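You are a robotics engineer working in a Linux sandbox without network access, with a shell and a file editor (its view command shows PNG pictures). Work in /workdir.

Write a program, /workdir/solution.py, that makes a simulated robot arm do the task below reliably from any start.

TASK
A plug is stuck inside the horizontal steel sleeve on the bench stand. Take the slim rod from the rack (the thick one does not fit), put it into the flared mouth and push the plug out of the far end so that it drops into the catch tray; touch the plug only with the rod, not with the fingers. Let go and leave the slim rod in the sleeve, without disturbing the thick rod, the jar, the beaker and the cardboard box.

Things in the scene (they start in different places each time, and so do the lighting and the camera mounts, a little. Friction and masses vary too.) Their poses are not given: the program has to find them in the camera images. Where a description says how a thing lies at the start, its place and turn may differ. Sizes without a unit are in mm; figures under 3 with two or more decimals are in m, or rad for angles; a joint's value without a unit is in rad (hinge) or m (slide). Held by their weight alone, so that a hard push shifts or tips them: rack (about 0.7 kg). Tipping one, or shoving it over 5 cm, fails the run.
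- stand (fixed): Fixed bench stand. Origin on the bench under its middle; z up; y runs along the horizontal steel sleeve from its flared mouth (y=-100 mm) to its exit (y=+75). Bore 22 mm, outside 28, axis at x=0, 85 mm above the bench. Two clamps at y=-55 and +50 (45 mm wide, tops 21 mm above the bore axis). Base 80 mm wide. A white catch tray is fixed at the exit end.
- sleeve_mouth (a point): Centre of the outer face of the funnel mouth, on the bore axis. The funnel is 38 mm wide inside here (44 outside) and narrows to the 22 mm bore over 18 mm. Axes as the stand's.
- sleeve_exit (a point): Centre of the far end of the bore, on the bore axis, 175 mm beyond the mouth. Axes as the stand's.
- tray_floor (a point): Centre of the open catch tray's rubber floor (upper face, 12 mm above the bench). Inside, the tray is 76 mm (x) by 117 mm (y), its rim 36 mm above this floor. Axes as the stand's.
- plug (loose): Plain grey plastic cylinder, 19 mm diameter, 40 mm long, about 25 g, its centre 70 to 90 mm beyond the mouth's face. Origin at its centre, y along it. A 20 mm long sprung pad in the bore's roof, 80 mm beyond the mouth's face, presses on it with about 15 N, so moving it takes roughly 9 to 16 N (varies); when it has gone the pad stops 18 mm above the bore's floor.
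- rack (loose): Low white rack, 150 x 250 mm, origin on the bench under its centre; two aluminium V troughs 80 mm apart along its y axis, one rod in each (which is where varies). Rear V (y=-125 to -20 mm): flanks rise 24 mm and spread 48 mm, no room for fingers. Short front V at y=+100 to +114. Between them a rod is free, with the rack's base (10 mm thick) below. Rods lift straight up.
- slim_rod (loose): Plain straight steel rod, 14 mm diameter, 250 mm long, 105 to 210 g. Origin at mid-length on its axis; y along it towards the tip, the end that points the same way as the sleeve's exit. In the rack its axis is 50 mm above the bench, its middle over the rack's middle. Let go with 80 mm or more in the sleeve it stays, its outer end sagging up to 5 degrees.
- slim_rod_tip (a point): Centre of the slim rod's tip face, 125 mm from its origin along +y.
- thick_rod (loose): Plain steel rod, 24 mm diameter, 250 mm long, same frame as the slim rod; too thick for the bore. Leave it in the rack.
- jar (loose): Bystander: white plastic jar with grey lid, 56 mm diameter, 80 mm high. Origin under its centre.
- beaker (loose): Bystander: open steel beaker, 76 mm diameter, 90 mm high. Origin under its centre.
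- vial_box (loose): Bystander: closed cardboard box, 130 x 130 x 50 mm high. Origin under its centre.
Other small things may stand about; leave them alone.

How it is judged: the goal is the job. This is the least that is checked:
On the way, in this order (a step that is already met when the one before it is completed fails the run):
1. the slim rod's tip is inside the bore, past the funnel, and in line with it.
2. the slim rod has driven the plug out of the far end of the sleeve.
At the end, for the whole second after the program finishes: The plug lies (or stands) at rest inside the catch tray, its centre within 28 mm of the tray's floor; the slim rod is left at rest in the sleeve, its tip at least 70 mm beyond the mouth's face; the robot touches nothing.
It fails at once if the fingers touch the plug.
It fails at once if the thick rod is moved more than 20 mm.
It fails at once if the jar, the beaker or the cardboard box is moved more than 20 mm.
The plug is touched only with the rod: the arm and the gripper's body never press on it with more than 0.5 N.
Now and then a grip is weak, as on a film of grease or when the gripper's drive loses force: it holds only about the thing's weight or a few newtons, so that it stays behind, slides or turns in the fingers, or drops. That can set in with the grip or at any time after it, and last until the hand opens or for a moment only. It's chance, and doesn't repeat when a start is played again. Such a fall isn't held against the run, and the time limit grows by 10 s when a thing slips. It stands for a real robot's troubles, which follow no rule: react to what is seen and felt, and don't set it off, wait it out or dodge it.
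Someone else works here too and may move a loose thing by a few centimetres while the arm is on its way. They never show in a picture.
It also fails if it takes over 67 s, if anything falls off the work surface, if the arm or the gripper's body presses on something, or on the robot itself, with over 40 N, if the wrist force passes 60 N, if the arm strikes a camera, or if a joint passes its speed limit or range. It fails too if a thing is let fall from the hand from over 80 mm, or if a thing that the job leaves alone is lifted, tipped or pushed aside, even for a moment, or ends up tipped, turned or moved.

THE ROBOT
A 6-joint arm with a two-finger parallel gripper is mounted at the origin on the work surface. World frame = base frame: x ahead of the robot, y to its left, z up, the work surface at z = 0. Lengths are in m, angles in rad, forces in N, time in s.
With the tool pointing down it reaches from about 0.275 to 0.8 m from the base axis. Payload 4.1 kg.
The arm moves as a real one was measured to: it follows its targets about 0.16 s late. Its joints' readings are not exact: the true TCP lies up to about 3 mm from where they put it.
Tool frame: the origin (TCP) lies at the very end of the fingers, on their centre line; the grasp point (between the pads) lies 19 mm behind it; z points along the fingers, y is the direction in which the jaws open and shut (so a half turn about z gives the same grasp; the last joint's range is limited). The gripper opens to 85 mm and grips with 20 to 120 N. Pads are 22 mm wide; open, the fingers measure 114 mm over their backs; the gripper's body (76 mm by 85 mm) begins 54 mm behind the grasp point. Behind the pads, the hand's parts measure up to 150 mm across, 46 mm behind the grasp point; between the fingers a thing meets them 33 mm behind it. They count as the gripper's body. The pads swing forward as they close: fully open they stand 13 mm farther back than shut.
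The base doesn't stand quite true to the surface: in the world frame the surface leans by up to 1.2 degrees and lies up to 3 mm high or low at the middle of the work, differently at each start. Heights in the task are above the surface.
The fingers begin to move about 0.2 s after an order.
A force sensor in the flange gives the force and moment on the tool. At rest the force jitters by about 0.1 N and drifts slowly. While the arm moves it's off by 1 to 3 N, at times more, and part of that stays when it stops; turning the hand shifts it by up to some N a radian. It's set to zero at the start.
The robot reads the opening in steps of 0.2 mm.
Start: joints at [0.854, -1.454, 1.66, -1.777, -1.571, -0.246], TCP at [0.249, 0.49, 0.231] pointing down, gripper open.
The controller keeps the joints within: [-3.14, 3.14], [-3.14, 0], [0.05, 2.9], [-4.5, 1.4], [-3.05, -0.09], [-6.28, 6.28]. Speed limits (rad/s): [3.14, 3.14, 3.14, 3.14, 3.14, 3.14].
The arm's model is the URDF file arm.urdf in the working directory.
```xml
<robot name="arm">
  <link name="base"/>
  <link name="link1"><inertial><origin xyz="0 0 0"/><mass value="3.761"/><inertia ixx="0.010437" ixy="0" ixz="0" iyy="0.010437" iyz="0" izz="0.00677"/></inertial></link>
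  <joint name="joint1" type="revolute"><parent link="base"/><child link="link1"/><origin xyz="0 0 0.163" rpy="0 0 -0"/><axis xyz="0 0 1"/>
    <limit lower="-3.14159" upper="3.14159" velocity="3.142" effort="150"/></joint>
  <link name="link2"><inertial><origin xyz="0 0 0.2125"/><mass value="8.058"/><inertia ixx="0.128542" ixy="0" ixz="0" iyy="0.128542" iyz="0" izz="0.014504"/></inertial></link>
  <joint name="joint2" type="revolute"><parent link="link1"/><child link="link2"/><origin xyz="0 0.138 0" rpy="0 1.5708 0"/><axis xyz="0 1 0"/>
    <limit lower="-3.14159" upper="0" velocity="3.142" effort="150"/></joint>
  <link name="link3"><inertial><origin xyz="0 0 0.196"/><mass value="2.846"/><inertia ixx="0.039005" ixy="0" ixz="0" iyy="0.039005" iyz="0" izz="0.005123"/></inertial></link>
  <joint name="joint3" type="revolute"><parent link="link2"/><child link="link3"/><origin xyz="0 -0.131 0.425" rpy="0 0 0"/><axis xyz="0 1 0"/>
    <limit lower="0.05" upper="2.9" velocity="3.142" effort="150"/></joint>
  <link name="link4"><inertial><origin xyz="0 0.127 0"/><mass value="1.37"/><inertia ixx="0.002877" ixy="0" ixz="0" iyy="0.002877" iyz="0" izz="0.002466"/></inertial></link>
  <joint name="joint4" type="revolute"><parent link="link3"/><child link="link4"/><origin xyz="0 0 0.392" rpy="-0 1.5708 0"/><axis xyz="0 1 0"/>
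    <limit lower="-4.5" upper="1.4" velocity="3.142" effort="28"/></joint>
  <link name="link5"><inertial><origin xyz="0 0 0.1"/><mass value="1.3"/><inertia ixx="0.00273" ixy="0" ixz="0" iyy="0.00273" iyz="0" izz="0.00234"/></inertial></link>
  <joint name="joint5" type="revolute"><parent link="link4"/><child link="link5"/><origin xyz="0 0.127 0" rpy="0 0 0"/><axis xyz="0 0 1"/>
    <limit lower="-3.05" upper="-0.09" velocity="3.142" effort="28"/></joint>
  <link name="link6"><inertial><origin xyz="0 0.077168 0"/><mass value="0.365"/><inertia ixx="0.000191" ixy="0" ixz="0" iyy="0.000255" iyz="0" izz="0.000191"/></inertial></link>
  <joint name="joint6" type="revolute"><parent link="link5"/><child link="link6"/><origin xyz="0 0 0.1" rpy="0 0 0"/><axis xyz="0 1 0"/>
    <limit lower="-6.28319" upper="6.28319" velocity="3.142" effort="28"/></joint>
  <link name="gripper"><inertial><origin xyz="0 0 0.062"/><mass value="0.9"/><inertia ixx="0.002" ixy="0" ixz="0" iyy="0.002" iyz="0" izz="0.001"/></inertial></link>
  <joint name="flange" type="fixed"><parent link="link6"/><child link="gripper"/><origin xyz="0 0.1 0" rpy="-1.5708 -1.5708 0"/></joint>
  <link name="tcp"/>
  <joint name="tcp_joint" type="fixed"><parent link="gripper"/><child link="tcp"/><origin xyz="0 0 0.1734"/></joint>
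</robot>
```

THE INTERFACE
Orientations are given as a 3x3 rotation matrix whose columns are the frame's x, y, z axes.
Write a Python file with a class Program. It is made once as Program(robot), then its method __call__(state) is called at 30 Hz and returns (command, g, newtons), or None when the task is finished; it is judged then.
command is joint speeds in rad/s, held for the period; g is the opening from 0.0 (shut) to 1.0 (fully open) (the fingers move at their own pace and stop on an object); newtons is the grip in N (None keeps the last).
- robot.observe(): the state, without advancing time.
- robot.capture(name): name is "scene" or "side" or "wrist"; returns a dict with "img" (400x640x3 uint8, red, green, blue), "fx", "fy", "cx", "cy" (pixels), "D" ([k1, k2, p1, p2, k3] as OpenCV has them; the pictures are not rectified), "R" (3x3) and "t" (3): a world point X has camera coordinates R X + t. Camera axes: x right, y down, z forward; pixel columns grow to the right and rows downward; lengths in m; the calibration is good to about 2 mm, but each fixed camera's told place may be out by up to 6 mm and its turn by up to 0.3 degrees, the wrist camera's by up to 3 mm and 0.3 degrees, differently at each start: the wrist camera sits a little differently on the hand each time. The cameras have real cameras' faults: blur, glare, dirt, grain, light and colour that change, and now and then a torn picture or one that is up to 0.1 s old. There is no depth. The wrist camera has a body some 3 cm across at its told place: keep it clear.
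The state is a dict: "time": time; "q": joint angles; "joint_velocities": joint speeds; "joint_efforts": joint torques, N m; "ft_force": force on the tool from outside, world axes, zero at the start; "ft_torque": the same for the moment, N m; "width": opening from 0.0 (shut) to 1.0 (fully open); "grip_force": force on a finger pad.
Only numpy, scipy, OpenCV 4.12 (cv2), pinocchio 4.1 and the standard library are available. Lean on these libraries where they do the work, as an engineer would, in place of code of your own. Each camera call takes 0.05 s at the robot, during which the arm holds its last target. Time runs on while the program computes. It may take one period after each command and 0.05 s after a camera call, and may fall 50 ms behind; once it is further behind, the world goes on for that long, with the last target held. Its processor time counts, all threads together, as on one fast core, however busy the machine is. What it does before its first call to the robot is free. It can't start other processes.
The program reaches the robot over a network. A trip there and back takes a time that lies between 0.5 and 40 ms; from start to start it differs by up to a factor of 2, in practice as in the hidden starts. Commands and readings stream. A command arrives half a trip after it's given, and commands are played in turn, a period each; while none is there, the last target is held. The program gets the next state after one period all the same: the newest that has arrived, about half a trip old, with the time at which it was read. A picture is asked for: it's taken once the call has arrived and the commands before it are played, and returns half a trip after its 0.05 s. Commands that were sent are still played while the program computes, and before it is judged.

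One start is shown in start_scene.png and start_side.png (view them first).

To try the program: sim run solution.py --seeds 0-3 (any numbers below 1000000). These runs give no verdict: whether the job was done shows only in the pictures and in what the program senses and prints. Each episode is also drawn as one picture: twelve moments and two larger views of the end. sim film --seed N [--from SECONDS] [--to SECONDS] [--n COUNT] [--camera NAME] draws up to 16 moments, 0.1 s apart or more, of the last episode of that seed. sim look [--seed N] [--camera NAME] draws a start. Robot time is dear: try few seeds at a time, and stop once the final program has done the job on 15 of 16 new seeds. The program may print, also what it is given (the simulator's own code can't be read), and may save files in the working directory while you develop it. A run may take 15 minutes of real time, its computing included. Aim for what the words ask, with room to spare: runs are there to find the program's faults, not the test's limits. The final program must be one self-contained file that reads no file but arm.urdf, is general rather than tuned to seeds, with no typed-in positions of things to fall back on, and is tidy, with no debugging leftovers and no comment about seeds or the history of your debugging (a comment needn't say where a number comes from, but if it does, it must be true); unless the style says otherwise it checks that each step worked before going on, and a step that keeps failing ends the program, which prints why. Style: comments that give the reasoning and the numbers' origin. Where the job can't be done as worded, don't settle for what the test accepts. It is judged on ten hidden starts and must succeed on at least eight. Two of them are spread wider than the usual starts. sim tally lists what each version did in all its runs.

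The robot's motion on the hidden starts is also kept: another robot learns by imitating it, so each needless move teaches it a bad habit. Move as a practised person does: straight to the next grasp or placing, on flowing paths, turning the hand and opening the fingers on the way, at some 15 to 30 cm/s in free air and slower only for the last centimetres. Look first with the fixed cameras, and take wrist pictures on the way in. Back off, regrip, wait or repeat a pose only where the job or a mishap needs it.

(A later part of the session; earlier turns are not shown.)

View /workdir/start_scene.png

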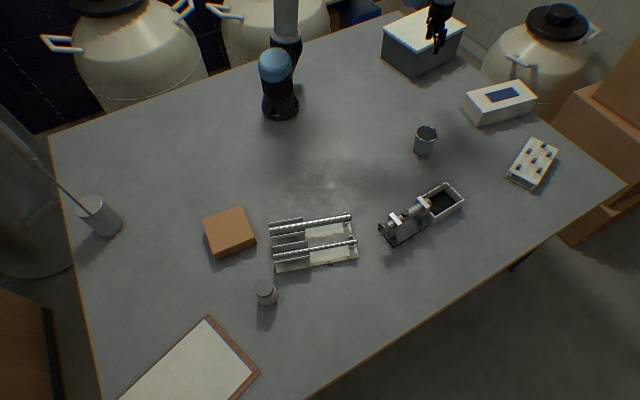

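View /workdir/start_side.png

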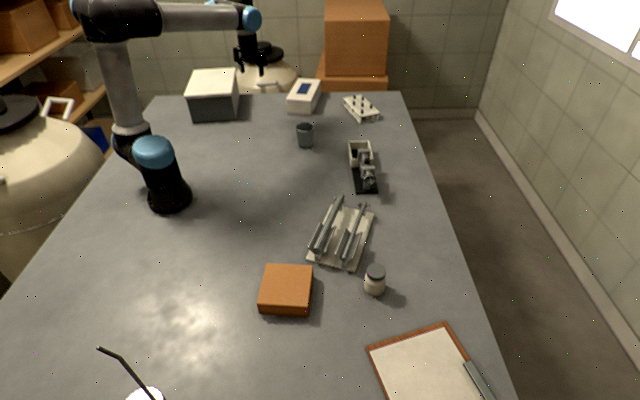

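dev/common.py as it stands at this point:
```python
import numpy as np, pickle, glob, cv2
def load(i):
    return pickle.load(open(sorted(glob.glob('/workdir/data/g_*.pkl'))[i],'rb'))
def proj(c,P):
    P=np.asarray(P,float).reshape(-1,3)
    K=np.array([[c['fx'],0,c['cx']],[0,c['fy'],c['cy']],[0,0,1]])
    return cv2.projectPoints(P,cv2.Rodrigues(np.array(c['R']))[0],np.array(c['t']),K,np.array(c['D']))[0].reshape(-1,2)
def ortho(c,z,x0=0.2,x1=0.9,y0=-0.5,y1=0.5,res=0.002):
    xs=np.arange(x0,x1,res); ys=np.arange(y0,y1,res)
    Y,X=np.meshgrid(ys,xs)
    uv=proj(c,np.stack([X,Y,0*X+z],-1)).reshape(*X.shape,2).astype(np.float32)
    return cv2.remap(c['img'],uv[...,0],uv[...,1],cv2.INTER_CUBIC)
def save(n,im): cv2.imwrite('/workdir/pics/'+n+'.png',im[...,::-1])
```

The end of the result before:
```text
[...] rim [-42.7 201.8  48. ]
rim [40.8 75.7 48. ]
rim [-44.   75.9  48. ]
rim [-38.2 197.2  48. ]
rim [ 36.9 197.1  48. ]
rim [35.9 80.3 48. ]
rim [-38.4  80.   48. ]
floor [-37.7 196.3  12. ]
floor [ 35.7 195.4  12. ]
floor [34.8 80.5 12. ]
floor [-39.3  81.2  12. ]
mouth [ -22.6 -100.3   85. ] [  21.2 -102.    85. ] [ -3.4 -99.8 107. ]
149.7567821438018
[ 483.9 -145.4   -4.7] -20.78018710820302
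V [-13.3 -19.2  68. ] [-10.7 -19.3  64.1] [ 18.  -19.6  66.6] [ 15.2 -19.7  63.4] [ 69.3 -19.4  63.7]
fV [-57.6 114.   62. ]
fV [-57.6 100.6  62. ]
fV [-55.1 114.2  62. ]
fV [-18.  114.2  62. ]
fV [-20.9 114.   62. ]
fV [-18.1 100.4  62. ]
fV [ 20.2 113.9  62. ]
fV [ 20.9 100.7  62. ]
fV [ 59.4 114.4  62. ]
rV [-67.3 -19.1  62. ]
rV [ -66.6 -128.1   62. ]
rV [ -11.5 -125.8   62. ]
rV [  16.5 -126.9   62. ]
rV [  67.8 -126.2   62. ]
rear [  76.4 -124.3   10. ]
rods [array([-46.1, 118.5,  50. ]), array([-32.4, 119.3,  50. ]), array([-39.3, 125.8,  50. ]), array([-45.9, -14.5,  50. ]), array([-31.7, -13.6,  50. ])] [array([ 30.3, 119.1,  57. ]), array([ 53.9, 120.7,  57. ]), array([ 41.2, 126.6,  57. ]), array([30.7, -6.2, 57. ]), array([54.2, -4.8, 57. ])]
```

```bash
cd /workdir/dev; cat > vis.py <<'E'
from collections import deque

import cv2
import numpy as np
import pinocchio as pin
from scipy.spatial.transform import Rotation

cv2.setNumThreads(1)

MM = 1e-3
DEG = np.pi / 180
DT = 1 / 30
EX, EY, EZ = np.eye(3)

# ------------------------------------------------------------------------------- geometry
# Every frame here has y along the rods or the sleeve, z up and x to the right. That includes
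# the "hand" frame: origin at the TCP, y towards the wrist camera, jaws along x.

HAND_TO_TOOL = np.array([[0., 1, 0, 0], [1, 0, 0, 0], [0, 0, -1, 0], [0, 0, 0, 1]])

# From the task sheet.
ROD_HALF, ROD_R, THICK_R = 125 * MM, 7 * MM, 12 * MM
TROUGH_X, ROD_Z = 40 * MM, 50 * MM
MOUTH_Y, BORE_Z, SLEEVE_LEN = -100 * MM, 85 * MM, 175 * MM
JAW_SPAN, PAD_HALF = 85 * MM, 11 * MM
THICK_Z = ROD_Z + (THICK_R - ROD_R) * np.sqrt(2)     # both rods lie in the same 90 degree V


def matrix(pose):
    """4x4 matrix of a pose (x, y, z, yaw about z, pitch about x, roll about y)."""
    T = np.eye(4)
    T[:3, :3] = pin.exp3(pose[3] * EZ) @ pin.exp3(pose[4] * EX) @ pin.exp3(pose[5] * EY)
    T[:3, 3] = pose[:3]
    return T


def vector(T):
    """The inverse of matrix()."""
    return np.r_[T[:3, 3], Rotation.from_matrix(T[:3, :3]).as_euler("ZXY")]


def frame(x=0., y=0., z=0., yaw=0., pitch=0., roll=0.):
    return matrix(np.array([x, y, z, yaw, pitch, roll]))


def apply(T, points):
    return points @ T[:3, :3].T + T[:3, 3]


inv = np.linalg.inv


class Shape:
    """A thing's edges, as short pieces to look for in a picture, and boxes that hide them.

    Lengths are given in mm. Each piece has a centre, a half-length vector, the direction of
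    its brighter side (zero where that depends on the light), a radius (for the outline of a
    cylinder, signed by side; the centre is then on the axis) and the normal of the face that
    must be turned to the camera (zero: always).
    """

    def __init__(self):
        self.rows, self.boxes = np.zeros((0, 13)), np.zeros((0, 2, 3))

    def line(self, a, b, bright=(0, 0, 0), radius=0, facing=(0, 0, 0), piece=14):
        a, b = np.array(a) * MM, np.array(b) * MM
        n = max(1, round(np.linalg.norm(b - a) / (piece * MM)))
        rows = [np.r_[a + (b - a) * (i + .5) / n, (b - a) / (2 * n), bright, radius * MM, facing]
                for i in range(n)]
        self.rows = np.vstack([self.rows, rows])

    def rectangle(self, half_x, y0, y1, z, inside, piece=14):
        """inside: +1 if the inside is brighter, -1 if darker, 0 if it can be either."""
        for side, y in ((-1, y0), (1, y1)):
            x = side * half_x
            self.line((x, y0 + 1, z), (x, y1 - 1, z), -side * inside * EX, piece=piece)
            self.line((1 - half_x, y, z), (half_x - 1, y, z), -side * inside * EY, piece=piece)

    def cylinder(self, x, y0, y1, z, radius, piece=14):
        for side in (-1, 1):
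            self.line((x, y0, z), (x, y1, z), radius=side * radius, piece=piece)

    def curve(self, points, facing=(0, 0, 0)):
        for a, b in zip(points, points[1:]):
            self.line(a, b, facing=facing)

    def box(self, low, high):
        self.boxes = np.concatenate([self.boxes, np.array([[low, high]]) * MM])

    def seen_from(self, eye):
        """Centres, half-lengths and bright sides of the pieces, and which are in plain view."""
        centre, half, bright, radius, facing = np.split(self.rows, [3, 6, 9, 10], axis=1)
        across = np.cross(half, eye - centre)
        centre = centre + radius * across / np.linalg.norm(across, axis=1, keepdims=True)
        ray = eye - centre
        ends = (self.boxes - centre[:, None, None]) / (ray[:, None, None] + 1e-12)
        enter, leave = ends.min(2).max(2), ends.max(2).min(2)
        hidden = ((enter < leave) & (enter > 0)).any(1)
        return centre, half, bright, ~hidden & ((facing * ray).sum(1) >= 0)


def stand_shape():
    """Sizes from the task sheet; those it leaves out (tray's place and 4 mm wall, base's end,
    clamps' length, the pad's knob) were triangulated from wrist pictures."""
    s = Shape()
    s.rectangle(42, 76, 201, 48, +1)                 # tray: rim outside, rim inside, floor
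    s.rectangle(38, 80, 197, 48, -1)
    s.rectangle(38, 80, 197, 12, -1)
    s.line((-39, -75, 10), (39, -75, 10), -EY)       # dark base plate
    for side in (-1, 1):
        s.line((40 * side, -74, 10), (40 * side, 74, 10), side * EX)
        s.box((40 * side - 1.8, 76.2, 0), (40 * side + 1.8, 200.8, 47.7))
        s.box((-41.8, 136.7 + 60.5 * side, 0), (41.8, 140.3 + 60.5 * side, 47.7))
    for y in (-55, 50):                              # clamps and their posts
        s.rectangle(22, y - 7.5, y + 7.5, 106, +1, piece=7)
        s.box((-21.5, y - 7, 63), (21.5, y + 7, 105.5))
        s.box((-12, y - 7, 10), (12, y + 7, 63))
    turn = np.linspace(0, 2 * np.pi, 13)
    s.curve([(9.5 * np.cos(a), -20 + 9.5 * np.sin(a), 111) for a in turn])
    s.curve([(22 * np.cos(a / 2), -100, 85 + 22 * np.sin(a / 2)) for a in turn])
    s.cylinder(0, -80, -64, 85, 14, piece=8)
    s.box((-13, -82, 72), (13, 75, 98))
    s.box((-18, -99.5, 67), (18, -88, 100))
    return s


def rack_shape(side):
    """The rack with the thick rod; the slim rod's trough is at x = side * 40 mm. The flanks'
    outer corners were triangulated from wrist pictures."""
    s = Shape()
    s.rectangle(75, -125, 125, 10, +1)
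    for x in (-40, 40):
        for flank in (-1, 1):
            s.line((x + 27 * flank, -123, 63.5), (x + 27 * flank, -22, 63.5), flank * EX)
            s.line((x + 20 * flank, 101, 57), (x + 20 * flank, 113, 57), flank * EX)
            s.line((x + 13 * flank, -20, 54), (x + 24 * flank, -20, 65), EY, facing=-EY)
            s.line((x + 15 * flank, -20, 51.5), (x + 26 * flank, -20, 62.5), EY, facing=EY)
        s.box((x - 26, -125, 54), (x + 26, -20.5, 63))
        s.box((x - 13, -125, 36), (x + 13, -20.5, 54))
        s.box((x - 19, 100, 45), (x + 19, 114, 56.5))
    s.cylinder(-40 * side, -16, 98, THICK_Z / MM, THICK_R / MM)
    s.box((-40 * side - 11, -125, 48), (-40 * side + 11, 125, 66))
    s.box((40 * side - 7, -125, 44), (40 * side + 7, 125, 56))
    return s


def rod_shape(y0=-122, y1=122, ends=True):
    """The slim rod's outline between y0 and y1 (mm), and the top of each end face's rim."""
    s = Shape()
    s.cylinder(0, y0, y1, 0, ROD_R / MM, piece=10)
    for end in (-1, 1) if ends else ():
        for x in (-3, 0):
            s.line((x, 125 * end, 5), (x + 3, 125 * end, 5), facing=-end * EY)
            s.line((x, 125 * end, -5), (x + 3, 125 * end, -5), facing=end * EY)
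    return s


def pads_shape():
    """The dark inner faces of the fully open pads, whose tips then stand 13 mm behind the TCP."""
    s = Shape()
    for side in (-1, 1):
        x = 42.5 * side
        s.line((x, -8, 13), (x, 8, 13), -side * EX, piece=3)
        s.line((x, -11, 16), (x, -11, 34), -side * EX, piece=3)
        s.line((x + side, 11, 13), (x + 6 * side, 11, 13), piece=1.5)
    return s


# --------------------------------------------------------------------------------- seeing

class Shot:
    """One picture with its told calibration. For the wrist camera also the hand's pose, the
    jaws' opening and the camera's velocity at that moment."""

    def __init__(self, name, raw, mount=None, opening=JAW_SPAN, velocity=np.zeros(3)):
        self.name, self.opening, self.velocity = name, opening, velocity
        self.K = np.array([[raw["fx"], 0, raw["cx"]], [0, raw["fy"], raw["cy"]], [0, 0, 1]])
        self.D = np.array(raw["D"], float)
        self.pose = inv(np.vstack([np.c_[raw["R"], raw["t"]], [0, 0, 0, 1]]))
        self.hand = None if mount is None else self.pose @ inv(mount)
        grey = cv2.cvtColor(np.ascontiguousarray(raw["img"]), cv2.COLOR_RGB2GRAY)
        self.grey = cv2.GaussianBlur(grey.astype(np.float32), (0, 0), .7)

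    def project(self, camera, points):
        """Pixels of world points, their derivatives by the points, and which are in the picture."""
        local = apply(inv(camera), points)
        uv, jac = cv2.projectPoints(local, np.zeros(3), np.zeros(3), self.K, self.D)
        uv = uv[:, 0]
        # The cone test comes first because the lens polynomial folds back far off the axis.
        inside = ((np.hypot(local[:, 0], local[:, 1]) < 1.15 * local[:, 2])
                  & (uv > 4).all(1) & (uv < np.array(self.grey.shape[::-1]) - 5).all(1))
        return uv, jac[:, 3:6].reshape(-1, 2, 3) @ camera[:3, :3].T, inside

    def behind_hand(self, camera, points, holding):
        """Which points the fingers, the gripper's body or a held rod may hide."""
        eye, points = apply(inv(self.hand), camera[:3, 3]), apply(inv(self.hand), points)
        share = np.minimum(1, (eye[2] - 10 * MM) / np.maximum(eye[2] - points[:, 2], MM))
        x, y, _ = (eye + (points - eye) * share[:, None]).T      # where the ray passes the pads
        hidden = (y < 17 * MM) & (abs(x) > self.opening / 2 - 2 * MM) | (y < -42 * MM)
        return hidden | (abs(x) < ROD_R + 2 * MM) if holding else hidden

    def plan_view(self, camera, plane, cell, size):
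        """The picture resampled on a plane: pixel (column, row) is (x, y) / cell in its frame."""
        H = (inv(camera) @ plane)[:3, [0, 1, 3]] * [cell, cell, 1]
        maps = cv2.initUndistortRectifyMap(self.K, self.D, inv(H), np.eye(3), size, cv2.CV_32FC1)
        return cv2.remap(self.grey, *maps, cv2.INTER_LINEAR, borderMode=cv2.BORDER_REPLICATE)


def edge_score(slope, level):
    """Squash a brightness slope (per sample) to -1..1, relative to the brightness around it, so
    that glints don't outvote plain edges and the light's strength doesn't matter."""
    return slope / (np.abs(slope) + .04 * level + 1)


class World:
    """Iterated Kalman filter over the poses of the things and the cameras' mounting errors,
    fed by the offsets between the shapes' projected edges and the edges in the pictures.

    The estimate is a tree of frames with six numbers each; a number that can't vary has no
    variance. Heights come from the task sheet, so they are shared through the "bench" frame.
    """

    FRAMES = ("bench", "stand", "rack", "rod", "pads", "scene", "side", "wrist", "shot")

    def __init__(self):
        self.slot = {n: slice(6 * i, 6 * i + 6) for i, n in enumerate(self.FRAMES)}
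        self.x = np.zeros(6 * len(self.FRAMES))
        self.P = np.zeros((len(self.x),) * 2)
        self.parent = {}
        self.rng = np.random.default_rng(0)
        # The spreads are a little over half of the task sheet's bounds.
        self.place("bench", "world", [.55, 0, 0, 0, 0, 0], [0, 0, 2.5], [0, .7, .7])
        self.place("pads", "hand", np.zeros(6), [.1, .5, .5], [0, 0, 0])
        for camera, spread in (("scene", 3.5), ("side", 3.5), ("wrist", 1.8)):
            self.place(camera, "told", np.zeros(6), [spread] * 3, [.2] * 3)

    def place(self, name, parent, pose, spread_mm, spread_deg):
        """Forget a frame and start it afresh at a pose in its parent."""
        k = self.slot[name]
        self.parent[name] = parent
        self.x[k] = pose
        self.P[k], self.P[:, k] = 0, 0
        self.P[k, k] = np.diag(np.r_[np.array(spread_mm) * MM, np.array(spread_deg) * DEG] ** 2)

    def local(self, name):
        return self.x[self.slot[name]].copy()

    def pose(self, name, hand=None):
        return self._chain(name, self.x, {"world": np.eye(4), "hand": hand})[0]

    def camera(self, shot):
        return shot.pose @ matrix(self.local(shot.name))

    def _chain(self, name, x, roots):
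        """A frame's world pose, and its twist (velocity at the origin, spin) per number of x."""
        if name in roots:
            return roots[name], np.zeros((6, len(x)))
        parent, twist = self._chain(self.parent[name], x, roots)
        pose = x[self.slot[name]]
        T = parent @ matrix(pose)
        R = parent[:3, :3]
        axes = np.array([R[:, 2], R @ pin.exp3(pose[3] * EZ)[:, 0], T[:3, 1]]).T
        twist[:, self.slot[name]] = np.block([[R, pin.skew(T[:3, 3]) @ axes],
                                              [np.zeros((3, 3)), axes]])
        return T, twist

    def _edges(self, shot, shapes, x):
        """The visible pieces: pixel, half-length and unit normal in the picture, polarity along
        the normal, derivative of the offset along the normal by x, and index of their shape."""
        roots = {"world": np.eye(4), "hand": shot.hand, "told": shot.pose}
        parts = []
        for index, (name, shape) in enumerate(shapes.items()):
            # A picture's timing error doesn't shift what the hand carries along.
            carried = self.parent[name] == "hand" and shot.hand is not None
            camera, camera_twist = self._chain(shot.name if carried else "shot", x, roots)
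            T, twist = self._chain(name, x, roots)
            centre, half, bright, seen = shape.seen_from(apply(inv(T), camera[:3, 3]))
            centre = apply(T, centre)
            uv, slope, inside = shot.project(camera, centre)
            seen &= inside
            if shot.hand is not None and name != "pads":
                holding = name != "rod" and self.parent.get("rod") == "hand"
                seen &= ~shot.behind_hand(camera, centre, holding)
            along = np.einsum("nij,nj->ni", slope, half @ T[:3, :3].T)
            normal = along[:, ::-1] * [1, -1] / np.linalg.norm(along, axis=1, keepdims=True)
            g = np.einsum("ni,nij->nj", normal, slope)
            polarity = np.sign((g * (bright @ T[:3, :3].T)).sum(1))
            J = np.c_[g, np.cross(centre, g)] @ (twist - camera_twist)
            parts.append([a[seen] for a in (uv, along, normal, polarity, J, np.full(len(uv), index))])
        return [np.concatenate(a) for a in zip(*parts)]

    @staticmethod
    def _profiles(shot, uv, along, normal, polarity, reach):
        """Edge strength across each piece, in half-pixel steps, averaged along the piece."""
        steps = np.arange(-2 * reach - 1, 2 * reach + 2) / 2
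        taps = np.linspace(-.8, .8, 5)
        at = (uv[:, None, None] + taps[:, None, None] * along[:, None, None]
              + steps[:, None] * normal[:, None, None]).astype(np.float32)
        grey = cv2.remap(shot.grey, at.reshape(-1, len(steps), 2), None, cv2.INTER_LINEAR,
                         borderMode=cv2.BORDER_REPLICATE).reshape(len(uv), len(taps), -1).mean(1)
        slope = grey[:, 2:] - grey[:, :-2]
        slope = np.where(polarity[:, None] == 0, np.abs(slope), slope * polarity[:, None])
        return slope, edge_score(slope, grey.mean(1, keepdims=True))

    def _search(self, score, J, root, reach):
        """Best of many poses drawn from the prior, in shrinking rounds. Steel shows many
        parallel edges, so only the whole pattern tells which one belongs to which piece."""
        U, S, Vt = np.linalg.svd(J @ root, full_matrices=False)
        keep = S > .3 * np.sqrt(len(J))              # modes that move the edges by over 0.3 px
        modes, best = U[:, keep] * S[keep], np.zeros((1, keep.sum()))
        if not keep.any():
            return np.zeros(len(root))
        size = S[keep] / np.sqrt(len(J))
        rows = np.arange(len(J)) * score.shape[1]
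        for stride, blur in ((np.inf, 2.5), (2., 1.5), (.7, .7)):
            smooth = cv2.GaussianBlur(score, (0, 1), blur).ravel()
            draws = (best[self.rng.integers(len(best), size=500)]
                     + self.rng.normal(size=(500, len(size))) * np.minimum(1.2, stride / size))
            draws[:len(best)] = best
            index = np.clip(2 * (draws @ modes.T + reach) + .5, 0, 4 * reach).astype(int)
            merit = smooth[index + rows].sum(1) - .3 * (draws ** 2).sum(1)
            best = draws[np.argsort(-merit)[:12]]
        return Vt[keep].T @ best[0]

    def fit(self, shot, shapes):
        """Fit the shapes to one picture without adopting the result. Returns the new (x, P) and,
        for each shape, the share of its visible pieces that lie on an edge and their number."""
        self.place("shot", shot.name, np.zeros(6), [.3] * 3, [.04] * 3)
        k = self.slot["shot"].start
        drift = shot.pose[:3, :3].T @ shot.velocity * SHUTTER_DOUBT
        self.P[k:k + 3, k:k + 3] += np.outer(drift, drift)
        values, vectors = np.linalg.eigh(self.P)
        root = vectors * np.sqrt(np.maximum(values, 0))      # x = prior + root @ z, z ~ N(0, 1)
        z = np.zeros(len(root))
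        for first in (True, False):
            start = z
            uv, along, normal, polarity, J, owner = self._edges(shot, shapes, self.x + root @ z)
            if len(uv) < 8:
                return (self.x, self.P), {name: (0., 0) for name in shapes}
            A = J @ root
            reach = int(np.clip(3 * np.linalg.norm(A, axis=1).max() + 3, 4, 45)) if first else 4
            slope, score = self._profiles(shot, uv, along, normal, polarity, reach)
            if first:
                z = self._search(score, J, root, reach)
            offsets, rows = np.arange(4 * reach + 1) / 2 - reach, np.arange(len(uv))
            peak = np.zeros(slope.shape, bool)
            peak[:, 1:-1] = (slope[:, 1:-1] > slope[:, :-2]) & (slope[:, 1:-1] >= slope[:, 2:])
            for width in (1.5, 1.2, 1.):
                expected = A @ (z - start)
                pull = peak * score * np.exp(-.5 * ((offsets - expected[:, None]) / width) ** 2)
                i = np.clip(pull.argmax(1), 1, 4 * reach - 1)
                left, top, right = slope[rows, i - 1], slope[rows, i], slope[rows, i + 1]
                found = offsets[i] + np.clip((right - left) / (2 * top - left - right + 1e-6), -1, 1) / 4
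                weight = np.maximum(pull[rows, i], 0) / EDGE_NOISE ** 2
                information = np.eye(len(z)) + A.T @ (A * weight[:, None])
                z = np.linalg.solve(information, A.T @ (weight * (found + A @ start)))
        good = (abs(found - A @ (z - start)) < 1.2) & (pull[rows, i] > .15)
        support = {name: (good[owner == n].sum() / max(1, (owner == n).sum()), (owner == n).sum())
                   for n, name in enumerate(shapes)}
        self.debug = uv + normal * (A @ (z - start))[:, None], along, good, found - A @ (z - start), z
        return (self.x + root @ z, root @ np.linalg.solve(information, root.T)), support

    def update(self, shot, shapes, least=.4):
        """Adopt a picture's fit if it explains enough of the edges. Says whether it did."""
        estimate, support = self.fit(shot, shapes)
        share, count = np.array(list(support.values())).T
        ok = share @ count >= max(8, least * count.sum())
        self.support = support
        if ok:
            self.x, self.P = estimate
        return ok

    def sweep(self, shots, shapes, centre, span, yaws, cell):
        """Exhaustive search for a thing standing on the bench, within centre +- span (x, y in
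        the bench frame), for each of several shapes. The pictures are resampled at the heights of the
        edges, where a shift of the thing is a shift of the picture. Returns, for each shape,
        (score, pose)."""
        bench = self.pose("bench")
        margin = int(.215 / cell)                    # no edge is farther from its thing's origin
        nx, ny = (2 * np.array(span) / cell).astype(int) + 1
        corner = np.array(centre) - span
        size = (int(nx + 2 * margin), int(ny + 2 * margin))
        slopes, results = {}, []
        for shape in shapes:
            total = np.zeros((len(yaws), ny, nx), np.float32)
            count = 0
            for n, shot in enumerate(shots):
                camera = self.camera(shot)
                middle = bench @ frame(*centre, yaw=np.mean(yaws))
                point, half, bright, seen = shape.seen_from(apply(inv(middle), camera[:3, 3]))
                # Only level edges along x or y: two slope pictures per height serve them all.
                axis = np.abs(half).argmax(1)
                seen &= (np.count_nonzero(half, axis=1) == 1) & (axis < 2)
                point, axis, bright = point[seen][::2], 1 - axis[seen][::2], bright[seen][::2]
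                polarity = bright[np.arange(len(axis)), axis]
                heights = np.round(point[:, 2] / (8 * MM)).astype(int)
                count += len(point)
                for h in set(heights):
                    if (n, h) not in slopes:
                        plane = bench @ frame(*(corner - margin * cell), h * 8 * MM)
                        view = cv2.GaussianBlur(shot.plan_view(camera, plane, cell, size), (0, 0), .7)
                        gy, gx = np.gradient(view)
                        scale = 1 / (np.hypot(gx, gy) + .06 * view + 1)
                        slopes[n, h] = gx * scale, gy * scale
                for layer, yaw in zip(total, yaws):
                    R = frame(yaw=yaw)[:2, :2]
                    cells = np.round(point[:, :2] @ R.T / cell).astype(int) + margin
                    turned = {}
                    for (u, v), h, a, sign in zip(cells, heights, axis, polarity):
                        if (h, a, sign) not in turned:
                            gx, gy = slopes[n, h]
                            across = cv2.addWeighted(gx, R[0, a], gy, R[1, a], 0)
                            turned[h, a, sign] = across * np.float32(sign) if sign else np.abs(across) - np.float32(.15)
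                        layer += turned[h, a, sign][v:v + ny, u:u + nx]
            i, v, u = np.unravel_index(total.argmax(), total.shape)
            results.append((total[i, v, u] / max(count, 1),
                            np.r_[corner + cell * np.array([u, v]), 0, yaws[i], 0, 0]))
        return results


SHUTTER_DOUBT = .008
EDGE_NOISE = .7
E
cat > t1.py <<'E'
from common import *
from vis import *
import time,sys
np.set_printoptions(precision=1,suppress=True,linewidth=180)
def draw(img,w,k=3,crop=None):
    uv,al,good,res,z=w.debug
    im=cv2.resize(img,None,fx=k,fy=k,interpolation=cv2.INTER_CUBIC)
    for p,a,g in zip(uv,al,good):
        f=lambda p:tuple(((p+.5)*k*16-8).astype(int).tolist())
        cv2.line(im,f(p-a*.6),f(p+a*.6),(0,255,0) if g else (255,0,0),1,cv2.LINE_AA,4)
    if crop:
        c=((uv.min(0)+uv.max(0))/2*k).astype(int); im=cv2.getRectSubPix(im,crop,tuple(map(float,c)))
    return im
U=np.array([1e3]*3+[1/DEG]*3)
if __name__=='__main__':
  ST=stand_shape();RK={s:rack_shape(s) for s in(-1,1)};RD=rod_shape(-16,98,False)
  ims=[]
  for i in range(20):
    d=load(i);w=World();shots=[Shot(n,c) for n,c in d['caps'][:2]]
    t=time.process_time()
    (s1,p1),=w.sweep(shots,[ST],(.03,.05),(.25,.35),np.arange(-45,46,5)*DEG,.005)
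    r=w.sweep(shots,[RK[-1],RK[1]],(-.03,-.05),(.25,.35),np.arange(-45,46,5)*DEG,.005)
    t1=time.process_time()-t
    w.place('stand','bench',p1,[5,5,0],[2.5,0,0])
    res=[]
    for sh in shots: w.update(sh,{'stand':ST},.2); res.append(w.support['stand'][0])
    x,P=w.x.copy(),w.P.copy();sc={}
    p2=max(r,key=lambda a:a[0])[1]
    for side in(-1,1):
        w.x,w.P=x.copy(),P.copy()
        w.place('rack','bench',p2,[5,5,0],[2.5,0,0]);w.place('rod','rack',[side*.04,0,.05,0,0,0],[0,2,0],[0,0,0])
        q=[];im=[]
        for sh,(n,c) in zip(shots,d['caps']):
            w.update(sh,{'stand':ST,'rack':RK[side],'rod':RD},.2);q.append(w.support['rack'][0]+.3*w.support['rod'][0]);im.append(draw(c['img'],w,2,(400,300)))
        sc[side]=(sum(q),w.x.copy(),im)
    side=max(sc,key=lambda s:sc[s][0]);w.x=sc[side][1];ims.append(np.hstack(sc[side][2]))
    print(i,'%.2f %.2f'%(t1,time.process_time()-t),'%.2f %.2f %.2f'%(s1,r[0][0],r[1][0]),np.array(res)*100,'%.2f %.2f'%(sc[-1][0],sc[1][0]),(p1*U)[[0,1,3]],(w.local('stand')*U)[[0,1,3]],(p2*U)[[0,1,3]],(w.local('rack')*U)[[0,1,3]],(w.local('bench')*U)[[2,4,5]])
  save('o',np.vstack([np.hstack(ims[i:i+2]) for i in range(0,10,2)]))
  save('o2',np.vstack([np.hstack(ims[i:i+2]) for i in range(10,20,2)]))
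E
OMP_NUM_THREADS=1 python3 t1.py
```

View /workdir/pics/o.png

```text
0 0.33 0.56 0.41 0.28 0.30 [97.7 85.3] 2.14 2.13 [75. -5. -5.] [72.1 -6.4 -7.6] [-125.   55.   15.] [-117.5   50.9   16.6] [ 3.3  0.8 -0.4]
1 0.24 0.37 0.31 0.41 0.42 [94.6 70.8] 2.19 2.19 [ 50. 200.   5.] [ 50.7 201.2   8.2] [ -65. -145.  -20.] [ -60.4 -146.6  -20.1] [ 0.5 -0.   0.1]
2 0.16 0.29 0.29 0.35 0.41 [96.9 75.3] 2.05 2.16 [115.  90.  -5.] [119.3  87.7  -6.6] [-45.  50.   0.] [-48.4  46.5   5. ] [ 2.9  0.7 -0.5]
3 0.16 0.29 0.45 0.43 0.41 [95.5 89.3] 2.22 2.11 [85.  0. -5.] [83.2  0.7 -6.7] [ -75. -125.    0.] [ -70.6 -125.2    1.3] [1.  0.1 0.3]
4 0.18 0.31 0.35 0.37 0.34 [93.8 80.3] 2.15 2.17 [140.  10.   5.] [137.8   5.3   1.6] [ -15. -115.   10.] [ -16.9 -114.1    4.2] [ 1.5 -0.1 -1.7]
5 0.17 0.37 0.30 0.29 0.31 [96.2 74.8] 2.07 1.94 [ 65. 185.  -5.] [ 71.8 174.9  -3. ] [-125.  -80.   -5.] [-128.1  -77.2   -6.7] [ 3.9  0.8 -0.5]
6 0.20 0.39 0.39 0.28 0.32 [95.5 80.6] 1.92 1.91 [ 40. 135.  -5.] [ 44.5 131.6  -1.5] [  25. -145.  -10.] [  24.5 -147.3   -6.6] [ 2.1  0.4 -0.5]
7 0.21 0.40 0.36 0.42 0.41 [93.8 80.4] 2.29 2.15 [  5. 240.  -5.] [ 10.7 231.9  -4.4] [ 15. -30.  10.] [ 15.8 -32.7  11.4] [ 2.7  1.2 -0.9]
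8 0.17 0.31 0.33 0.32 0.42 [95.4 81.6] 1.76 1.90 [145.  80.   5.] [142.1  78.2   5.2] [-60.  -5. -20.] [-53.8  -5.8 -18.2] [ 2.7 -0.5  0.1]
9 0.17 0.30 0.32 0.36 0.36 [94.7 77.1] 2.01 1.87 [-10. 200.   5.] [ -9.7 196.6   5.5] [-30. -90. -20.] [-26.7 -87.4 -20. ] [ 0.8  0.1 -0.5]
10 0.21 0.34 0.39 0.46 0.41 [100.   88.4] 2.20 1.96 [110.  95.  -5.] [110.2  94.   -5.6] [-55.  95.  -5.] [-53.   92.8  -5.3] [2.2 0.6 0.1]
11 0.18 0.31 0.40 0.39 0.38 [97.8 88.5] 2.14 2.14 [140. -10.  -5.] [135.8  -8.3  -7.3] [-75.  55.  25.] [-71.8  49.7  22.2] [-0.2 -0.3 -0.8]
12 0.16 0.30 0.28 0.36 0.38 [93.1 80. ] 1.78 2.13 [-10. 215.  -5.] [ -2.7 211.3  -4.8] [-105.  -95.    5.] [-104.3  -95.9    3.1] [ 2.5 -0.7 -0.7]
13 0.17 0.30 0.41 0.36 0.38 [96.2 79.1] 2.13 2.14 [110.  20.  -5.] [111.8  19.6  -3.9] [-105.  -95.   15.] [-106.3  -96.6   11.8] [ 2.2 -0.1 -0.1]
14 0.16 0.30 0.31 0.46 0.44 [96.9 77.8] 2.34 2.22 [130.  55.   5.] [129.5  52.5   6.4] [  -5. -115.    5.] [  -4.2 -114.2    6.3] [ 0.3 -0.2 -0.7]
15 0.24 0.43 0.27 0.47 0.47 [89.2 70.8] 2.26 2.14 [  0. 215.  -5.] [ -3.9 213.6  -7.5] [ 25. -80.   0.] [ 28.  -78.7   1.9] [-0.5  1.1 -0.2]
16 0.18 0.32 0.35 0.22 0.22 [96.2 86.2] 1.98 1.92 [100. 120.  -5.] [105.3 115.1  -1.6] [ -30. -120.  -15.] [ -29.6 -124.5  -15.3] [ 2.8  0.7 -1.3]
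17 0.18 0.32 0.34 0.36 0.38 [95.5 86.4] 2.19 2.28 [135.   5.  -5.] [138.    4.8  -2.1] [ -65. -105.  -10.] [ -65.9 -106.9  -11.9] [ 0.7 -0.2 -0.1]
18 0.17 0.31 0.29 0.35 0.32 [96.2 71.2] 2.16 2.11 [ 25. 185. -10.] [ 31.3 183.9  -6.6] [-25. -65.  -5.] [-22.6 -67.7  -3. ] [ 1.8  0.4 -0.8]
19 0.17 0.30 0.37 0.38 0.35 [100.  80.] 2.15 1.93 [ 30. 235.  -5.] [ 34.4 226.7  -6.6] [ 10. -20. -15.] [  8.8 -20.1 -19.5] [ 2.6  0.6 -0.7]
```

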